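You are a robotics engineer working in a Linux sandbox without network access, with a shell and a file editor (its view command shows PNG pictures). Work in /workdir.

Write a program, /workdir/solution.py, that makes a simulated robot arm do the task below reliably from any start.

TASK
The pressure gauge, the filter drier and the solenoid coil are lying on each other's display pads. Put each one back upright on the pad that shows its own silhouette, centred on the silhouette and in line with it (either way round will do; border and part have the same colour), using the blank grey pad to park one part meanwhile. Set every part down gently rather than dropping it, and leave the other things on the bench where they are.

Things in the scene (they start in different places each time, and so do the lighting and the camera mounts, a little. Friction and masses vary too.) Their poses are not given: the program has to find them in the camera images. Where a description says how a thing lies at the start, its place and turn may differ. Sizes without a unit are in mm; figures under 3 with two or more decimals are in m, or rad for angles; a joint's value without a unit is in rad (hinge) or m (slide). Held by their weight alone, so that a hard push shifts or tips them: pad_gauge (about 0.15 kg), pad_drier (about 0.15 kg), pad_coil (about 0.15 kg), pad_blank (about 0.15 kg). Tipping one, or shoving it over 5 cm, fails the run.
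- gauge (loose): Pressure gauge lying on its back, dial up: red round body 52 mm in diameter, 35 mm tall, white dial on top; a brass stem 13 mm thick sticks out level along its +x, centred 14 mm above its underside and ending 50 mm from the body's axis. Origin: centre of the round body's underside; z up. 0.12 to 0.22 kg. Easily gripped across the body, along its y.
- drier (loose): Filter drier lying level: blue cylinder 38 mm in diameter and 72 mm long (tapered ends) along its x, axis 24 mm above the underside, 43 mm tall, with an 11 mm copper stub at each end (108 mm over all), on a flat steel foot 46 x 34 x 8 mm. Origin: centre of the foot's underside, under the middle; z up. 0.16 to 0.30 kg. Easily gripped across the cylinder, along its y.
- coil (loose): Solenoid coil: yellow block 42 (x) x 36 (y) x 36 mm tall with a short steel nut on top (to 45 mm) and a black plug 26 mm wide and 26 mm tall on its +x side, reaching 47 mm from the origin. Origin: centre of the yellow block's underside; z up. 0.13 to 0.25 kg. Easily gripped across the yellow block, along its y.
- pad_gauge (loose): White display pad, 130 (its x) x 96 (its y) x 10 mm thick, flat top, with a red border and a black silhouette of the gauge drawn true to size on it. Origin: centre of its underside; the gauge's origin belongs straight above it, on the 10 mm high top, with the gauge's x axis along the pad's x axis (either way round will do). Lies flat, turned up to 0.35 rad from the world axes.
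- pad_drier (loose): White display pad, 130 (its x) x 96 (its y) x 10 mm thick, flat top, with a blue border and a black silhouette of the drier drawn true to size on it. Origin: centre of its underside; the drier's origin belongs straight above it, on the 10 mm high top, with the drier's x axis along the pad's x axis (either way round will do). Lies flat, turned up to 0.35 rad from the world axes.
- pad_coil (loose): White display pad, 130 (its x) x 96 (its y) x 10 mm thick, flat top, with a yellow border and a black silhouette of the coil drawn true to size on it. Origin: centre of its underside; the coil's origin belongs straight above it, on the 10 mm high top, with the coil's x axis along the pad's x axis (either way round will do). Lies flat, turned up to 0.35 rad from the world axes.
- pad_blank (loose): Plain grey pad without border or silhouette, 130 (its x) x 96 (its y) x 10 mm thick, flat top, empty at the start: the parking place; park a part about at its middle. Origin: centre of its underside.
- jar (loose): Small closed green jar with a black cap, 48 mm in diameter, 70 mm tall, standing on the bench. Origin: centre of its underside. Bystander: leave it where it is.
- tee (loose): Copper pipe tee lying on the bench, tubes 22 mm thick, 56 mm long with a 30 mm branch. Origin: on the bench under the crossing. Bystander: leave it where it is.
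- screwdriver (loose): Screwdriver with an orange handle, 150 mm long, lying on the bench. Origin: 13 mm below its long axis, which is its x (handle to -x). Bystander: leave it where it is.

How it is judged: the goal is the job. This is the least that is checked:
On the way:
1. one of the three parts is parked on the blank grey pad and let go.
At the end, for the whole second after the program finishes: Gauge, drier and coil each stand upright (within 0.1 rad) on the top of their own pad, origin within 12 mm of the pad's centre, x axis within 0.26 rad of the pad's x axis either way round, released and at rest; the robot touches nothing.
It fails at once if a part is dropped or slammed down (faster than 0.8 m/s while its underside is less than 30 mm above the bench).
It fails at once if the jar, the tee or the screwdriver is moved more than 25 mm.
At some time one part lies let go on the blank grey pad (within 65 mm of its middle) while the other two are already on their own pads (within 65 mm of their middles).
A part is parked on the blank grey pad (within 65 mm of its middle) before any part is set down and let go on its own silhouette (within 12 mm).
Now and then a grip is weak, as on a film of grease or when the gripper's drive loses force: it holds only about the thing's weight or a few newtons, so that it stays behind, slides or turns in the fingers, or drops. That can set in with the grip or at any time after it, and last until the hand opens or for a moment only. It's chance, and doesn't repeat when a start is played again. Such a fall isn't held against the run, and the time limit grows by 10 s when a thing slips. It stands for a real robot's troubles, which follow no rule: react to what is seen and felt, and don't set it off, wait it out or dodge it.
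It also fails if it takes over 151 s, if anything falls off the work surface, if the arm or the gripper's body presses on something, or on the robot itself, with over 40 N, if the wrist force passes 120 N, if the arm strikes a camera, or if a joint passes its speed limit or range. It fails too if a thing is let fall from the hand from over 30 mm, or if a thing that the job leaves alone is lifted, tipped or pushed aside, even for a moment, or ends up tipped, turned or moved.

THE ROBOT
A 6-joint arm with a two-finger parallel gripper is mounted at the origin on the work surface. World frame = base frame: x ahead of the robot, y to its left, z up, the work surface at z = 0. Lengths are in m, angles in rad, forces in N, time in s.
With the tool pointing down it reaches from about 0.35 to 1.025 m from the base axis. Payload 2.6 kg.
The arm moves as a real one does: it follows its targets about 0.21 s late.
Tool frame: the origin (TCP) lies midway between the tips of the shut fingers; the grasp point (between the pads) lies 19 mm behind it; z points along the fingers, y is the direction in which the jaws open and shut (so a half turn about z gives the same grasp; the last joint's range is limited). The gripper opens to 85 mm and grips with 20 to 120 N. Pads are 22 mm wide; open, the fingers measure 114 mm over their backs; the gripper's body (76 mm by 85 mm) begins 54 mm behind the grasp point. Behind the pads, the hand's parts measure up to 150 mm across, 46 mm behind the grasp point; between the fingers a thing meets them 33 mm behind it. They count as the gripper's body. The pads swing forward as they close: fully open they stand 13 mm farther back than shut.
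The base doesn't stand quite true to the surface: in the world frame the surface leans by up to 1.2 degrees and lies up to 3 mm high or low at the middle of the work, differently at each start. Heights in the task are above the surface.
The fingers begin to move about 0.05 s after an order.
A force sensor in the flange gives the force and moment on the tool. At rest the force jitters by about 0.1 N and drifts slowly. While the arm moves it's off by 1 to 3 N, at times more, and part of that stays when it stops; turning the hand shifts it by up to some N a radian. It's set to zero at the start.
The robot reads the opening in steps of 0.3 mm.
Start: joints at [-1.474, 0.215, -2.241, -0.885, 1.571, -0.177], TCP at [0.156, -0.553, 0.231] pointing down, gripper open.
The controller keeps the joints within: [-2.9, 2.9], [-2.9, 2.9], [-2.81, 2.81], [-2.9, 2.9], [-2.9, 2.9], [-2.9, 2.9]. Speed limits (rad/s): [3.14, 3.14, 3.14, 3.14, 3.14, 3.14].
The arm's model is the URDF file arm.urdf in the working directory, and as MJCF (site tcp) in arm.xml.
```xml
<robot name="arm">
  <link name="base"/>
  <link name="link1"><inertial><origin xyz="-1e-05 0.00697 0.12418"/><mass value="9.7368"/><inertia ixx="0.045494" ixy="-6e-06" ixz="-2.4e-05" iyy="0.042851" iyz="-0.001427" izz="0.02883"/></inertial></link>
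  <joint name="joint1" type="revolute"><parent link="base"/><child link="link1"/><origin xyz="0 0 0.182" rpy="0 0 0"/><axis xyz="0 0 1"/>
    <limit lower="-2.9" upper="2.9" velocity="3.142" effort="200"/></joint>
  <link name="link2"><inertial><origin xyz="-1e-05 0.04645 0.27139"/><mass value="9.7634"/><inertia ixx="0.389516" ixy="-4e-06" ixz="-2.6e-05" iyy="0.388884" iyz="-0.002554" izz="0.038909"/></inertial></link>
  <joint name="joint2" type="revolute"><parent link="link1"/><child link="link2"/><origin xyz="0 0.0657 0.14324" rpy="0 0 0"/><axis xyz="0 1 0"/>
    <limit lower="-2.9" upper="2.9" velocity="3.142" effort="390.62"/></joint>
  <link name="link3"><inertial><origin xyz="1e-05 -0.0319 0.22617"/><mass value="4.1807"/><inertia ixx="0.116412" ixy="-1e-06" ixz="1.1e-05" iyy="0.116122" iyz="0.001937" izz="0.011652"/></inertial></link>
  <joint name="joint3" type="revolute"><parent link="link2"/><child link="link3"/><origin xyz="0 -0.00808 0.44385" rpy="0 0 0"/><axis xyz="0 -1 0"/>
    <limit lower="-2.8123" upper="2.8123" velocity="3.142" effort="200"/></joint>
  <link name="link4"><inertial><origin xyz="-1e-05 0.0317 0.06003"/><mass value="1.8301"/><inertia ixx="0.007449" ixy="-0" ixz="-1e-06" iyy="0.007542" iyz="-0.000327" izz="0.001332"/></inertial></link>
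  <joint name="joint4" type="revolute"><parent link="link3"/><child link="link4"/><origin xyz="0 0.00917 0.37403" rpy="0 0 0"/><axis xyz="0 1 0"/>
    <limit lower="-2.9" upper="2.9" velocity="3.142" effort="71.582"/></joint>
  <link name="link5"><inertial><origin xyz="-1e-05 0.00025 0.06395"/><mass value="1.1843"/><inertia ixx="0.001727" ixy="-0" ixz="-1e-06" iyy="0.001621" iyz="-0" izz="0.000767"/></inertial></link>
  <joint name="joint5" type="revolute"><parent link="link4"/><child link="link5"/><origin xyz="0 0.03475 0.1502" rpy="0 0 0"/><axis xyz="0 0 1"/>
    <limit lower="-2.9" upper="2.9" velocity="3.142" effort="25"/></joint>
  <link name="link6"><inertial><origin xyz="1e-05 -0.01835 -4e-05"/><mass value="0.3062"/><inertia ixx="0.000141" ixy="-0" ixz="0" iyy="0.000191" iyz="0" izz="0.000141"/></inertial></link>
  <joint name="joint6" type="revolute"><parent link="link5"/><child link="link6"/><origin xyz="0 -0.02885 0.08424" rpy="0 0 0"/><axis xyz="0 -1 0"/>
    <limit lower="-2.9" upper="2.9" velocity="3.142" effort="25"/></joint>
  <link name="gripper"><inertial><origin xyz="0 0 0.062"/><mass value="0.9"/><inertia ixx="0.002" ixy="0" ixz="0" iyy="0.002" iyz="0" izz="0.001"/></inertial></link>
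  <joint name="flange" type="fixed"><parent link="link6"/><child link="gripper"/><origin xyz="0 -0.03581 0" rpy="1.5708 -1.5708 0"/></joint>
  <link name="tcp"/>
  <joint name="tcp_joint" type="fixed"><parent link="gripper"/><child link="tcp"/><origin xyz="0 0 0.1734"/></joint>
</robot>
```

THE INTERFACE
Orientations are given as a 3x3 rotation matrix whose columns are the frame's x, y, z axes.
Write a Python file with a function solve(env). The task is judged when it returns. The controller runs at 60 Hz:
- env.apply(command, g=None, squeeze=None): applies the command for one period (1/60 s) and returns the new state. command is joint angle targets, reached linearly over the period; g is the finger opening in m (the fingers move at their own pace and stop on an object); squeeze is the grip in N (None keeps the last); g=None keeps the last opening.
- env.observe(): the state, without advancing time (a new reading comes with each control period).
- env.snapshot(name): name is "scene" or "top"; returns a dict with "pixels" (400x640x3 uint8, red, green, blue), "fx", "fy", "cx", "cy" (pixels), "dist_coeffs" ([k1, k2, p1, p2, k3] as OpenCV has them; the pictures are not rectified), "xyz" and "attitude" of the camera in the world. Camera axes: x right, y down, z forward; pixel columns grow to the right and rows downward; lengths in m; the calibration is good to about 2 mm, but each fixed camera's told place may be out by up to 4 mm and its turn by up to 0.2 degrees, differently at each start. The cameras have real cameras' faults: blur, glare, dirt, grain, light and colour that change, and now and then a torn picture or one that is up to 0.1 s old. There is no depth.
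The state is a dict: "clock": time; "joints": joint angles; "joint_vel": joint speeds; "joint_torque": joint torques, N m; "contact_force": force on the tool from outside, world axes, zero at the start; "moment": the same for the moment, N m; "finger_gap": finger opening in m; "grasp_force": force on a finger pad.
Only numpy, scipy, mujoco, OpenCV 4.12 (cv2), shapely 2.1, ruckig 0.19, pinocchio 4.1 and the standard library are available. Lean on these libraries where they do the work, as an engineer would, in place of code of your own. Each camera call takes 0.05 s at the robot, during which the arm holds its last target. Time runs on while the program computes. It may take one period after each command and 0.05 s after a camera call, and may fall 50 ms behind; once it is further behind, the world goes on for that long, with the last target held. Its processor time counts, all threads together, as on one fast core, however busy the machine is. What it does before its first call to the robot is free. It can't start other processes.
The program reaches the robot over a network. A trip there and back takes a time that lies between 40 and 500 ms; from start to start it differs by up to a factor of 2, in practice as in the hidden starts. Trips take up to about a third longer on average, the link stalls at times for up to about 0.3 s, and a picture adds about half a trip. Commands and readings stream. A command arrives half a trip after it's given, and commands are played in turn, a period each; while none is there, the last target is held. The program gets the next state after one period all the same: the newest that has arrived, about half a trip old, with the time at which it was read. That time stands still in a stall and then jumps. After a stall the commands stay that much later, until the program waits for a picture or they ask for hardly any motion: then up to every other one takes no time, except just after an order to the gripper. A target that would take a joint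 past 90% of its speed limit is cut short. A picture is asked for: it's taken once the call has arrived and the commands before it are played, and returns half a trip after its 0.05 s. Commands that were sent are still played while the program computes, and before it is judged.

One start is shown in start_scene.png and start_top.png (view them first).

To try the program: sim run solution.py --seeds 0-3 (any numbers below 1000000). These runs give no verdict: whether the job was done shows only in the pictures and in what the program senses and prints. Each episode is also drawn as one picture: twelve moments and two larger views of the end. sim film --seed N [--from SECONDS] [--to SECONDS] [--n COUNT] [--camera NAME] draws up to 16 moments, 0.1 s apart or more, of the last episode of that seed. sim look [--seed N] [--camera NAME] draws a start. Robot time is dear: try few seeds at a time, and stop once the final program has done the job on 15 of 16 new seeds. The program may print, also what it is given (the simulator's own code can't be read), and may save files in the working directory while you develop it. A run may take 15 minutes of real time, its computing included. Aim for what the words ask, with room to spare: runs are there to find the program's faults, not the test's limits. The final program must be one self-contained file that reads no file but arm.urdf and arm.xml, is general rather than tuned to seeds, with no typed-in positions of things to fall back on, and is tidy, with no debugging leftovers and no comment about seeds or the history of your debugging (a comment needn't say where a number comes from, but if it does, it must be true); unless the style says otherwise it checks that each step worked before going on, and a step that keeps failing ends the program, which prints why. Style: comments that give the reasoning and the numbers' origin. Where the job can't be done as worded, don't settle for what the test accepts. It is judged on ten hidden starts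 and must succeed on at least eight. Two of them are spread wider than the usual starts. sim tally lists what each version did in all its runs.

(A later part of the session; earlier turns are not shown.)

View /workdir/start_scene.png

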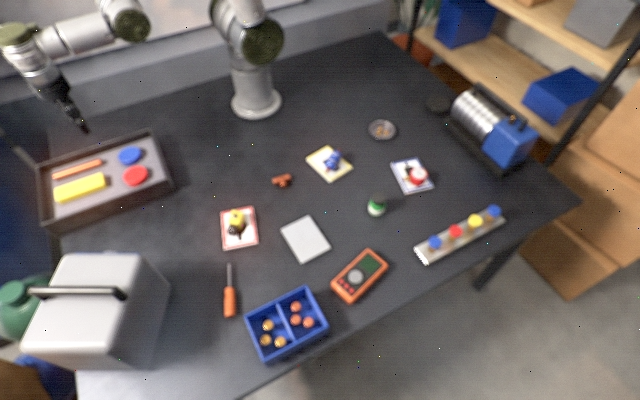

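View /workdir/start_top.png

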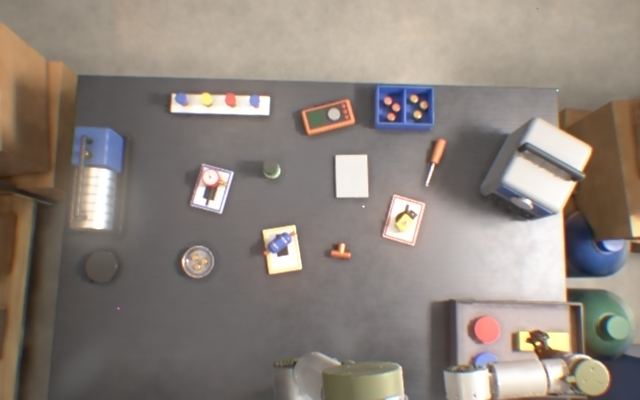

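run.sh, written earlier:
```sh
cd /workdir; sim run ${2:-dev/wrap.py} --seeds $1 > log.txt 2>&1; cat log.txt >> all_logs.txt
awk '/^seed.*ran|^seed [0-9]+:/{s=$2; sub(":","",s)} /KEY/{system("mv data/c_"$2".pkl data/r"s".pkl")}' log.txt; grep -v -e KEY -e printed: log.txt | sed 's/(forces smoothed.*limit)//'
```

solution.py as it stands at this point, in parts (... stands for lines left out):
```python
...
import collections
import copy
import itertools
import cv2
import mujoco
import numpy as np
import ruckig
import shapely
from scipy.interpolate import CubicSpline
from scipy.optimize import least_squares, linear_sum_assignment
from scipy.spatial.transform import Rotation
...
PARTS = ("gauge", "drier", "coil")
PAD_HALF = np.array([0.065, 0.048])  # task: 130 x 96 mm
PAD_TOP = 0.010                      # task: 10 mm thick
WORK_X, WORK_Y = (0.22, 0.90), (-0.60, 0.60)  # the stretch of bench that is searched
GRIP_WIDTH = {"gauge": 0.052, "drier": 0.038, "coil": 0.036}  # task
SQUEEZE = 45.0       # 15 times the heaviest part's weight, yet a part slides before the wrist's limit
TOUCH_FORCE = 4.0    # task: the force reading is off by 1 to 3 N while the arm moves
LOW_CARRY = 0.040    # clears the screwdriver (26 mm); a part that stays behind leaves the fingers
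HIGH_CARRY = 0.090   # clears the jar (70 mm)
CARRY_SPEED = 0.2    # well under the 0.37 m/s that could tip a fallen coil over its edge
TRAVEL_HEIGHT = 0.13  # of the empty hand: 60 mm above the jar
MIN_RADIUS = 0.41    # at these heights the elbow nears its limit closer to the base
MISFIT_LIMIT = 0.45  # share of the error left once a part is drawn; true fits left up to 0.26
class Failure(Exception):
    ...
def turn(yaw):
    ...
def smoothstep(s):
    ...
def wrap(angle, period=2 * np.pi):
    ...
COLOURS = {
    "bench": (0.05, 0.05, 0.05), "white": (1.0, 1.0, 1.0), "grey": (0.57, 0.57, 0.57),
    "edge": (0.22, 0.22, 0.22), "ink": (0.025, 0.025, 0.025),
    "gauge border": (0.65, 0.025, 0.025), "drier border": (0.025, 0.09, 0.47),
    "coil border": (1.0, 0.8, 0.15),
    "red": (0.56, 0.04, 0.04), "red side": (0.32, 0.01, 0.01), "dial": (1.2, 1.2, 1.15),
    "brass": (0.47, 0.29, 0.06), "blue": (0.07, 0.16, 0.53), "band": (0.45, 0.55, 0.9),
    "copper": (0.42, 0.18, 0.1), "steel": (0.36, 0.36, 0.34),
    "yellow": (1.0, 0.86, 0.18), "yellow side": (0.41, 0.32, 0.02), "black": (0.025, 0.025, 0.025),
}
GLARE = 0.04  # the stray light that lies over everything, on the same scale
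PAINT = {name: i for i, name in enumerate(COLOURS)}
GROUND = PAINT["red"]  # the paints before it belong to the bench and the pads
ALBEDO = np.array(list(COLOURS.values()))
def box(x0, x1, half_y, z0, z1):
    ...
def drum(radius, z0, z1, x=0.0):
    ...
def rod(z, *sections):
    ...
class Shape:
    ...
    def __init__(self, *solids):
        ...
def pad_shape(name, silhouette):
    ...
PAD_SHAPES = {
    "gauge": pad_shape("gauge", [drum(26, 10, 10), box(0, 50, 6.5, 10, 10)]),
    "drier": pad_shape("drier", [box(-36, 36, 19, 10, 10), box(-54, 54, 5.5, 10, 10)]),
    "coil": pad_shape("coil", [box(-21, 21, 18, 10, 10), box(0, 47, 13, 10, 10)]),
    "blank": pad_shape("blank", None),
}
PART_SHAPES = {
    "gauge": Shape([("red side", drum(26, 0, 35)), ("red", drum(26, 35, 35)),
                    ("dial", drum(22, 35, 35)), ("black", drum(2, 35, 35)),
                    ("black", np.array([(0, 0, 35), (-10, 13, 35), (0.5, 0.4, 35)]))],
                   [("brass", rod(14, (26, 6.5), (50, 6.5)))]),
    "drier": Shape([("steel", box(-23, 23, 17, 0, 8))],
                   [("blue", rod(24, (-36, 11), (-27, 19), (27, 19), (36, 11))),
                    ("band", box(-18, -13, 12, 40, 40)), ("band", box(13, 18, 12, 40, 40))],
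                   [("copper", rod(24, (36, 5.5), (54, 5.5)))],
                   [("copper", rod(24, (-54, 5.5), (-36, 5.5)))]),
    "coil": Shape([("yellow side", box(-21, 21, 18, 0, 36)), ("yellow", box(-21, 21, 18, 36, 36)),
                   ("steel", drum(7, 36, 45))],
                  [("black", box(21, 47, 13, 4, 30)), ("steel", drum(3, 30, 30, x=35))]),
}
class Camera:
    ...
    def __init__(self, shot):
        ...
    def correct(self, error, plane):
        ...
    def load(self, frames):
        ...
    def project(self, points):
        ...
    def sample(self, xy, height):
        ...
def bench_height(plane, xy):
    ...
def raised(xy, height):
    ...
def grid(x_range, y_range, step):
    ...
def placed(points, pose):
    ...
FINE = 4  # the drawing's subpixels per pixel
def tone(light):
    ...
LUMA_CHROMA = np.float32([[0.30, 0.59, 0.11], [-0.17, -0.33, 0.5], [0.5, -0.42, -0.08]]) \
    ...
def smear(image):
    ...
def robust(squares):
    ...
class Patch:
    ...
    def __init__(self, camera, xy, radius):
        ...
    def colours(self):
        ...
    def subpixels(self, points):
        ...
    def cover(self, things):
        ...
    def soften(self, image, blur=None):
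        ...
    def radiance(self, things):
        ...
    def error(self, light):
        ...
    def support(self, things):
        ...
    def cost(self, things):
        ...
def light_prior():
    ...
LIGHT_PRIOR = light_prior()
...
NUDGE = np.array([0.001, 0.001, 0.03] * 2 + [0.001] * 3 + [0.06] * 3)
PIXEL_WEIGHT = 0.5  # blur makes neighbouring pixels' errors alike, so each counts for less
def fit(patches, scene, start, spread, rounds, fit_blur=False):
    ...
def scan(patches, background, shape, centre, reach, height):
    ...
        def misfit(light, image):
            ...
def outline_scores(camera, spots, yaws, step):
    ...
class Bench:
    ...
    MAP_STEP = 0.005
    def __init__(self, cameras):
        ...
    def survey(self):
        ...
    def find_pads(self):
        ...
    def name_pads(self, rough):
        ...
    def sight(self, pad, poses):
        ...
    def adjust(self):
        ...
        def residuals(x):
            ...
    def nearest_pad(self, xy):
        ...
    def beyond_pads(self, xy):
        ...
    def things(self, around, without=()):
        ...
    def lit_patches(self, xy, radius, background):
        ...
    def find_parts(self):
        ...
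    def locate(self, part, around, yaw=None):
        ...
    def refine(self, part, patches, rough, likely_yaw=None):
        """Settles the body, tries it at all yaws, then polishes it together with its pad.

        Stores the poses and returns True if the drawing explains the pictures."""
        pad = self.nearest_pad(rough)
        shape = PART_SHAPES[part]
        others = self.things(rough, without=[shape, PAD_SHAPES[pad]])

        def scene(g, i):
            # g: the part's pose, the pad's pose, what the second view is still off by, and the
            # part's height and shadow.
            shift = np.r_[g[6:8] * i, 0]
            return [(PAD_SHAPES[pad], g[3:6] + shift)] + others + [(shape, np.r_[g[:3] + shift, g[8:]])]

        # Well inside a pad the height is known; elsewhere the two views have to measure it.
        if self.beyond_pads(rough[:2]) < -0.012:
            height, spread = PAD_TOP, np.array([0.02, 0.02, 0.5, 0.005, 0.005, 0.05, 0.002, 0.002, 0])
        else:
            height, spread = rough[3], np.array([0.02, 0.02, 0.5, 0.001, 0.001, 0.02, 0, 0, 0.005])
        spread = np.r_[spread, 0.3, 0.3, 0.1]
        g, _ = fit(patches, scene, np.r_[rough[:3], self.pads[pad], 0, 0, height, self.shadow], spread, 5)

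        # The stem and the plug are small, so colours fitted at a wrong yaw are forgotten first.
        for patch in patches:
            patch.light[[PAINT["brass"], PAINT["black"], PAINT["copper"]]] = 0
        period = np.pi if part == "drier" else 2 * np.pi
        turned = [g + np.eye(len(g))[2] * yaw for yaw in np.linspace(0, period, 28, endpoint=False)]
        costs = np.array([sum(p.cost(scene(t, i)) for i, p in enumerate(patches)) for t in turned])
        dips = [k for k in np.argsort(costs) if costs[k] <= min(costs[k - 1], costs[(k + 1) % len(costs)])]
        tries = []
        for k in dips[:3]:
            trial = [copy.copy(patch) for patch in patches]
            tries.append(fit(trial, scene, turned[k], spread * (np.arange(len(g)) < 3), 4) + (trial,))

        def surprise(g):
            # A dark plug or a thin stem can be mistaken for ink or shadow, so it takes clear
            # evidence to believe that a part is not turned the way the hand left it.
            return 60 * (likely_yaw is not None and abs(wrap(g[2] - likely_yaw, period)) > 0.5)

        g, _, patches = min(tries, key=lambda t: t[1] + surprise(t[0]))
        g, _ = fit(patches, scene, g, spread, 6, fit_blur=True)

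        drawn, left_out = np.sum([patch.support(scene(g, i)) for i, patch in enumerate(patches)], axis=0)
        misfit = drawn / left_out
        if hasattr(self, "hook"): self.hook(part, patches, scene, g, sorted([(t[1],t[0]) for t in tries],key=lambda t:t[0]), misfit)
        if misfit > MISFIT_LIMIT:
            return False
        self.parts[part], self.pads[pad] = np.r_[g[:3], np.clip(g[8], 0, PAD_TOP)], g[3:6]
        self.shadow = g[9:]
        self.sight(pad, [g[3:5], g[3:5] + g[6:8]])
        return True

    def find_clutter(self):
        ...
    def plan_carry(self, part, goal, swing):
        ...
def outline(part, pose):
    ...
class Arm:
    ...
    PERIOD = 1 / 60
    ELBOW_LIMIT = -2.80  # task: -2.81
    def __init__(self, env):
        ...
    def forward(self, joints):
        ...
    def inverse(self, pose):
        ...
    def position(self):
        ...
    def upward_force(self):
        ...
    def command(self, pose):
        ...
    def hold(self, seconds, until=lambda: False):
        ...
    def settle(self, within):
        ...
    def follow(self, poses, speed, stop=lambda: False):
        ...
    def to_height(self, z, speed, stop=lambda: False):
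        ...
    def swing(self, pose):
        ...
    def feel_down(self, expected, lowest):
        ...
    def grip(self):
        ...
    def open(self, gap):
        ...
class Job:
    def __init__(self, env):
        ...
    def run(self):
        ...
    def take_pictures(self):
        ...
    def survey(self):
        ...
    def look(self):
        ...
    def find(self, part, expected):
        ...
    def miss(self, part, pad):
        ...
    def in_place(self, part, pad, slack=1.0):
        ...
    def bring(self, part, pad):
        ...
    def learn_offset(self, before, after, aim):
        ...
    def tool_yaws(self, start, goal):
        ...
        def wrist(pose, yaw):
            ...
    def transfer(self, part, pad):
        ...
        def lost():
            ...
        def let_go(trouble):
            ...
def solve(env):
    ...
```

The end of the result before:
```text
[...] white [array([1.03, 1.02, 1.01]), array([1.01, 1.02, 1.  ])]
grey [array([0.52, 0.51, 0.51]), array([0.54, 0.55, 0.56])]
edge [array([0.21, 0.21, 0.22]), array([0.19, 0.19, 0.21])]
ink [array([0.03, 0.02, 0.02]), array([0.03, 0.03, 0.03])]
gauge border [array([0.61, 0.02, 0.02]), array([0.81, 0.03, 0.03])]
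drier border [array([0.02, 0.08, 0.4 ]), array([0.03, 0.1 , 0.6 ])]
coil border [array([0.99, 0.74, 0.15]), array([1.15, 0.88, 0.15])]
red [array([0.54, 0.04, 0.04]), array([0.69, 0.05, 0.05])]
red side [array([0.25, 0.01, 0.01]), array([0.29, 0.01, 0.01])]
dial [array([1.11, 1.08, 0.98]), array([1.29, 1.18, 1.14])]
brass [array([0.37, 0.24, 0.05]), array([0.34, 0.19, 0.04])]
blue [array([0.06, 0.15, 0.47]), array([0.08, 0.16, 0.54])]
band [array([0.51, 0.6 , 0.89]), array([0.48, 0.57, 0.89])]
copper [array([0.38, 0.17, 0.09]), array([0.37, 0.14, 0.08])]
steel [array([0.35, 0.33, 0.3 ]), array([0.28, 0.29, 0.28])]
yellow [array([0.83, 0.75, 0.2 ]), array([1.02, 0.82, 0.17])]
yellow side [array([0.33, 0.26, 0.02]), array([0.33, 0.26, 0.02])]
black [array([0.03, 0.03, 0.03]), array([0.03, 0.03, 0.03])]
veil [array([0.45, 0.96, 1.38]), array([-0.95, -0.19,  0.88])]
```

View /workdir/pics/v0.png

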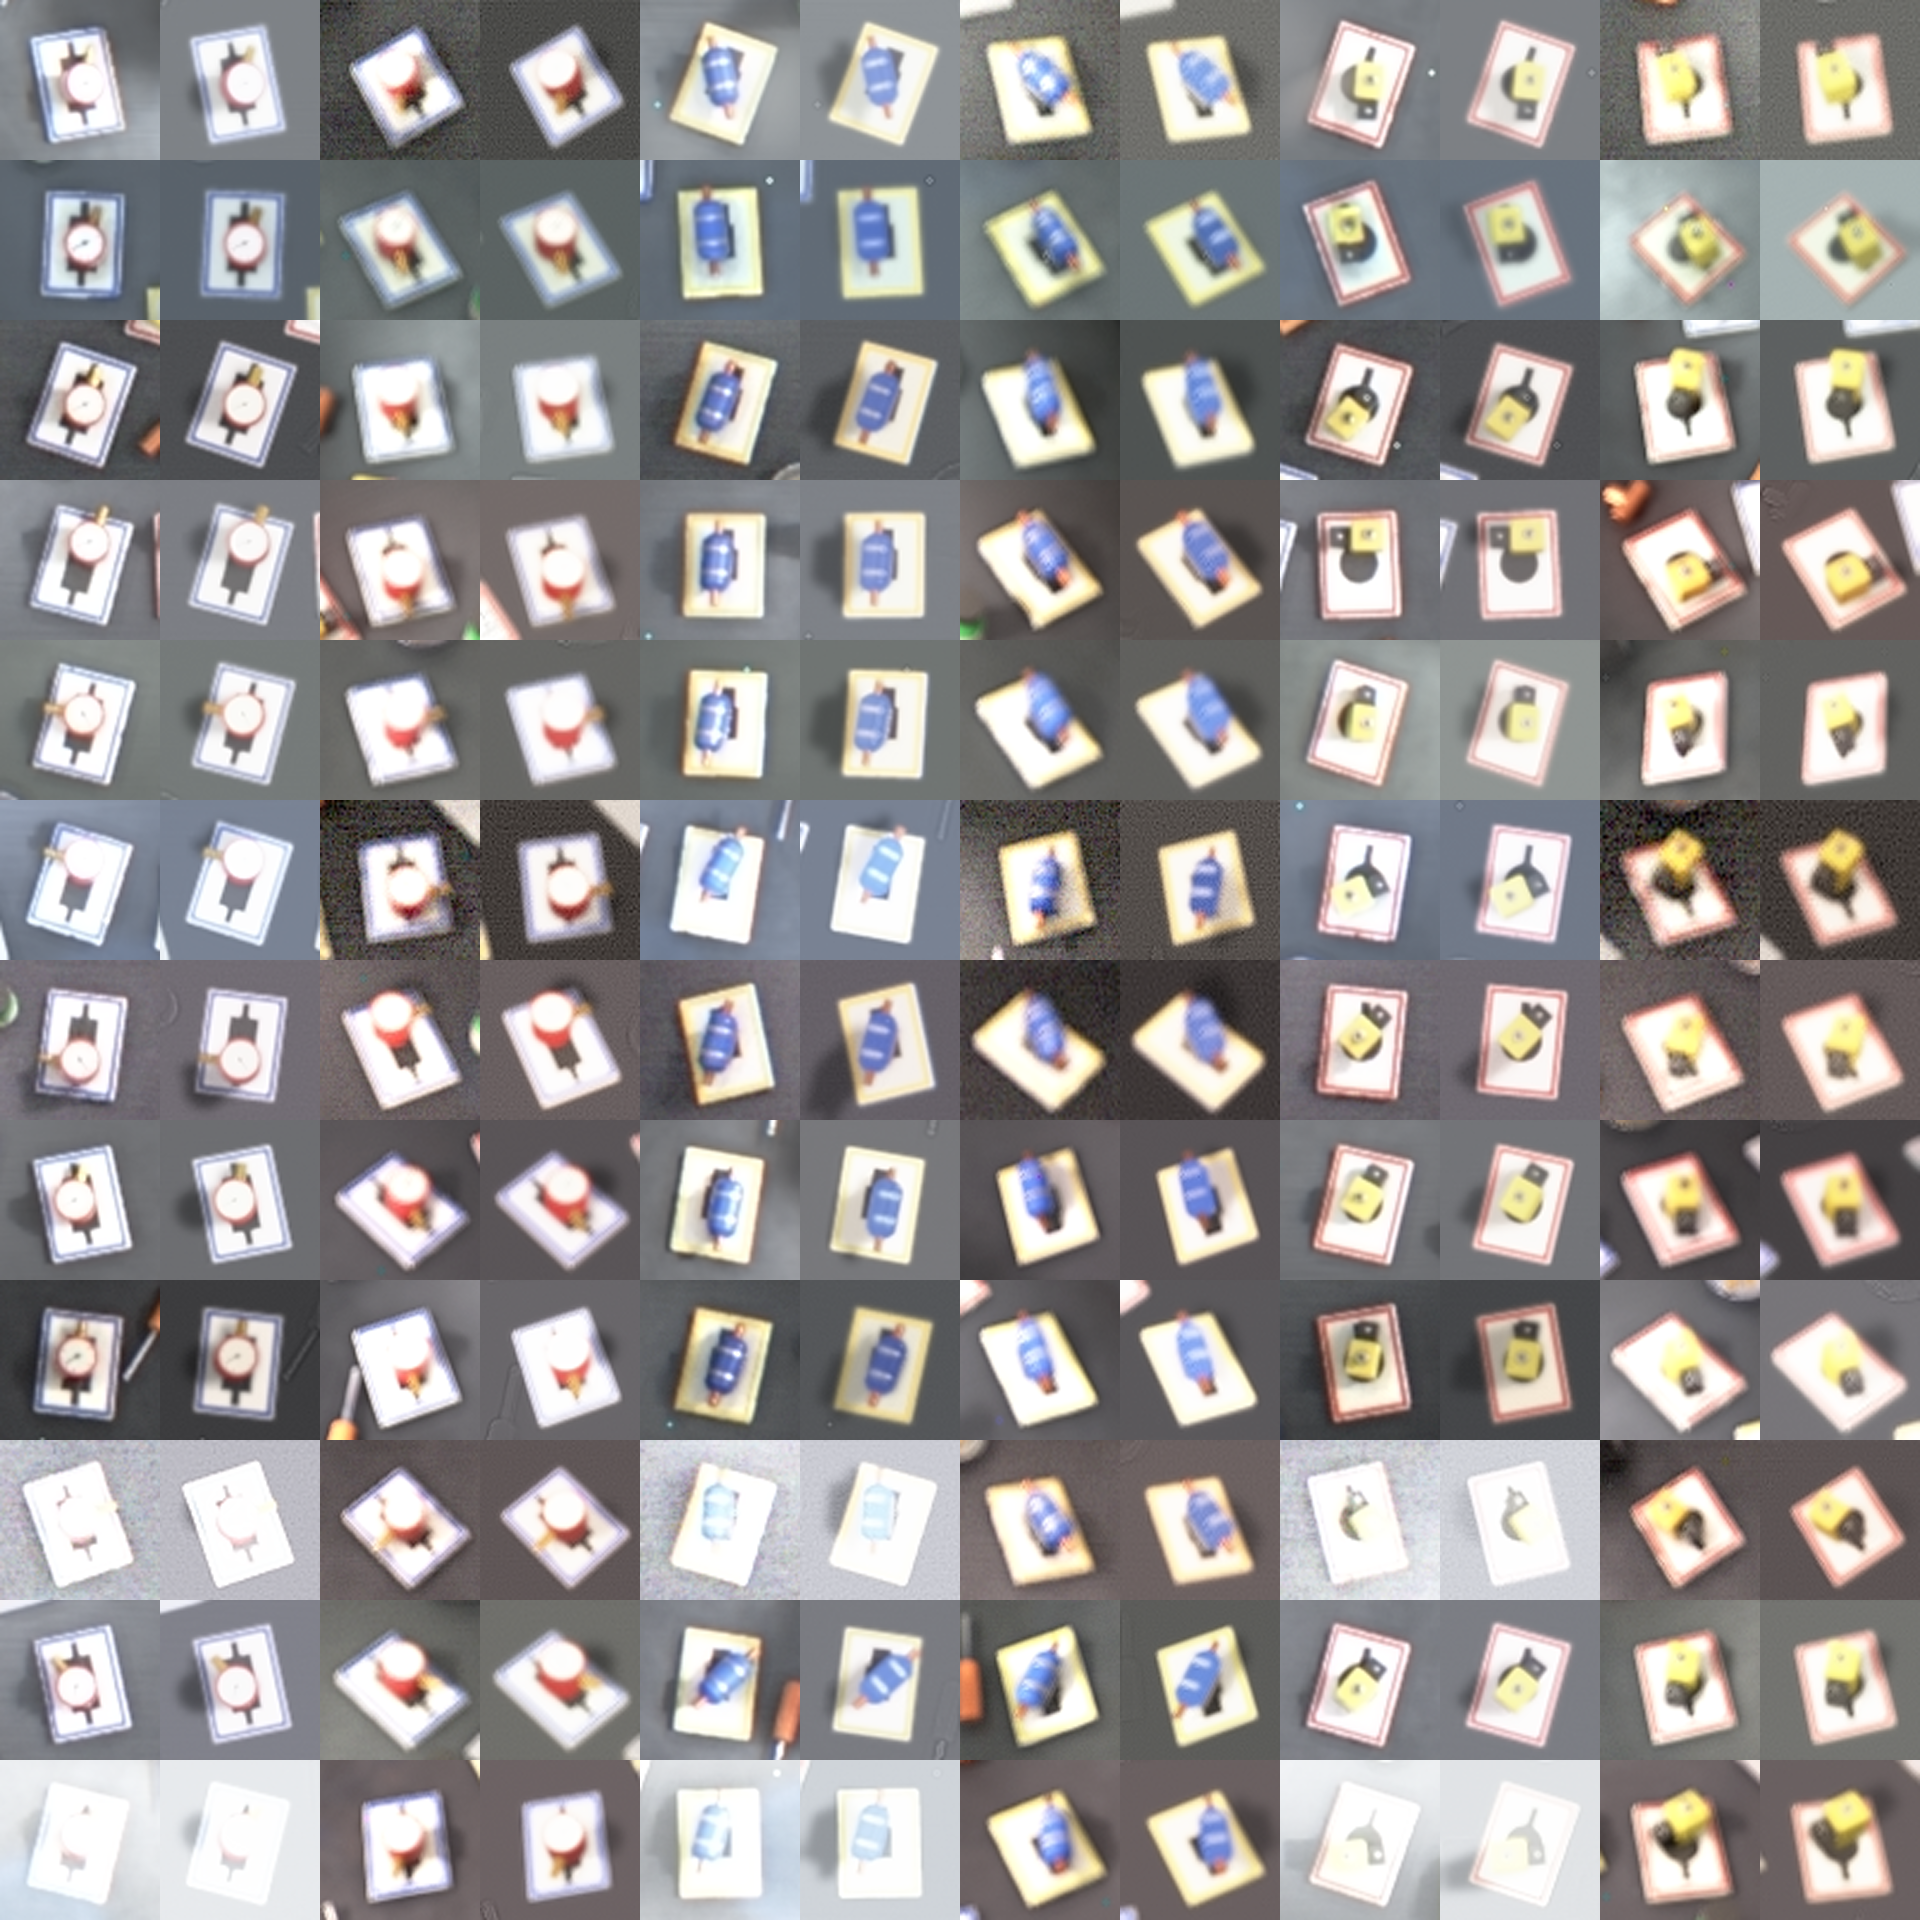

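```bash
cd /workdir; sed -i 's/        self.shadow = g\[9:\]/        self.shadow = np.clip(g[9:], (-1.5, -1.5, 0.15), (1.5, 1.5, 0.6))/' solution.py; sh dev/run.sh 8-11; sh dev/run.sh 17-20
```

```text
seed 8: ran (77.56 s, 7.06 s of it while the program computed)
  peaks : {'wrist_N': 10.29, 'joint_speed': 0.38}
       touch +2.2 mm, 3.1 s
     19.3 s: gauge to the blank pad: set down; 3.7 mm and 0.00 rad off
       touch -0.6 mm, 3.7 s
     37.6 s: drier to the drier pad: set down; 1.1 mm and 0.01 rad off
       touch -6.7 mm, 5.2 s
     56.1 s: coil to the coil pad: set down; 1.7 mm and 0.01 rad off
       touch +1.4 mm, 3.2 s
     73.5 s: gauge to the gauge pad: set down; 0.5 mm and 0.03 rad off
    Done: each part is on its own pad.
seed 9: ran (76.92 s, 7.21 s of it while the program computed)
  peaks : {'wrist_N': 9.03, 'joint_speed': 0.36}
       touch +0.0 mm, 3.5 s
     20.2 s: gauge to the blank pad: set down; 5.8 mm and 0.04 rad off
       touch +3.9 mm, 2.8 s
     36.9 s: drier to the drier pad: set down; 1.3 mm and 0.01 rad off
       touch -5.2 mm, 4.6 s
     56.4 s: coil to the coil pad: set down; 4.6 mm and 0.07 rad off
       touch +4.4 mm, 2.7 s
     72.9 s: gauge to the gauge pad: set down; 3.5 mm and 0.00 rad off
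    Done: each part is on its own pad.
seed 10: ran (81.38 s, 7.72 s of it while the program computed)
  peaks : {'wrist_N': 8.28, 'joint_speed': 0.34}
       touch -0.4 mm, 3.9 s
     21.2 s: gauge to the blank pad: set down; 3.4 mm and 0.03 rad off
       touch +1.4 mm, 3.6 s
     41.2 s: drier to the drier pad: set down; 2.2 mm and 0.00 rad off
       touch +0.2 mm, 3.7 s
     58.7 s: coil to the coil pad: set down; 1.8 mm and 0.00 rad off
       touch +1.7 mm, 3.4 s
     76.8 s: gauge to the gauge pad: set down; 0.5 mm and 0.02 rad off
    Done: each part is on its own pad.
seed 11: ran (94.07 s, 7.97 s of it while the program computed)
  peaks : {'wrist_N': 10.29, 'joint_speed': 0.56}
       touch -1.4 mm, 4.1 s
     22.1 s: gauge to the blank pad: set down; 0.6 mm and 0.06 rad off
       touch +1.8 mm, 3.2 s
     38.3 s: drier to the drier pad: set down; 0.5 mm and 0.03 rad off
       touch +0.8 mm, 3.4 s
     56.5 s: coil to the coil pad: set down; 6.5 mm and 0.00 rad off
       touch +0.5 mm, 3.6 s
     72.1 s: coil to the coil pad: set down; 1.5 mm and 0.00 rad off
       touch +1.8 mm, 3.6 s
     89.8 s: gauge to the gauge pad: set down; 1.0 mm and 0.03 rad off
    Done: each part is on its own pad.
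seed 8 drawn, picture: /workdir/pics/film_33_8.png
seed 9 drawn, picture: /workdir/pics/film_33_9.png
seed 10 drawn, picture: /workdir/pics/film_33_10.png
seed 11 drawn, picture: /workdir/pics/film_33_11.png
4 run
seed 17: ran (78.07 s, 7.32 s of it while the program computed)
  peaks : {'wrist_N': 8.12, 'joint_speed': 0.59}
       fit drier misfit 0.20 [0]
       touch +0.6 mm, 3.6 s
     20.0 s: gauge to the blank pad: set down; 3.4 mm and 0.04 rad off
       touch +1.6 mm, 3.3 s
     37.6 s: drier to the drier pad: set down; 1.6 mm and 0.00 rad off
       touch -0.3 mm, 3.6 s
     56.7 s: coil to the coil pad: set down; 3.0 mm and 0.08 rad off
       touch +1.4 mm, 3.3 s
     74.0 s: gauge to the gauge pad: set down; 1.6 mm and 0.05 rad off
    Done: each part is on its own pad.
seed 18: ran (77.25 s, 7.2 s of it while the program computed)
  peaks : {'wrist_N': 8.98, 'joint_speed': 0.36}
       touch +1.9 mm, 3.1 s
     22.0 s: gauge to the blank pad: set down; 3.2 mm and 0.07 rad off
       touch +0.8 mm, 3.3 s
     38.3 s: drier to the drier pad: set down; 2.8 mm and 0.03 rad off
       touch +0.4 mm, 3.8 s
     56.0 s: coil to the coil pad: set down; 1.8 mm and 0.01 rad off
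       touch +0.0 mm, 3.8 s
     73.2 s: gauge to the gauge pad: set down; 3.6 mm and 0.03 rad off
    Done: each part is on its own pad.
seed 19: ran (80.62 s, 7.13 s of it while the program computed)
  peaks : {'wrist_N': 9.18, 'joint_speed': 0.34}
       touch +0.2 mm, 3.8 s
     20.6 s: gauge to the blank pad: set down; 2.4 mm and 0.01 rad off
       touch +1.2 mm, 3.5 s
     38.9 s: drier to the drier pad: set down; 1.4 mm and 0.01 rad off
       touch +0.5 mm, 3.8 s
     58.9 s: coil to the coil pad: set down; 1.3 mm and 0.01 rad off
       touch +1.0 mm, 4.0 s
     76.2 s: gauge to the gauge pad: set down; 1.3 mm and 0.01 rad off
    Done: each part is on its own pad.
seed 20: ran (80.32 s, 7.51 s of it while the program computed)
  peaks : {'wrist_N': 9.45, 'joint_speed': 0.34}
       touch -0.1 mm, 3.8 s
     21.0 s: gauge to the blank pad: set down; 4.0 mm and 0.01 rad off
       touch -0.2 mm, 4.3 s
     39.9 s: drier to the drier pad: set down; 1.5 mm and 0.06 rad off
       touch -1.0 mm, 3.7 s
     57.3 s: coil to the coil pad: set down; 0.6 mm and 0.06 rad off
       touch +4.1 mm, 2.7 s
     75.7 s: gauge to the gauge pad: set down; 0.8 mm and 0.02 rad off
    Done: each part is on its own pad.
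seed 17 drawn, picture: /workdir/pics/film_37_17.png
seed 18 drawn, picture: /workdir/pics/film_37_18.png
seed 19 drawn, picture: /workdir/pics/film_37_19.png
seed 20 drawn, picture: /workdir/pics/film_37_20.png
4 run
```

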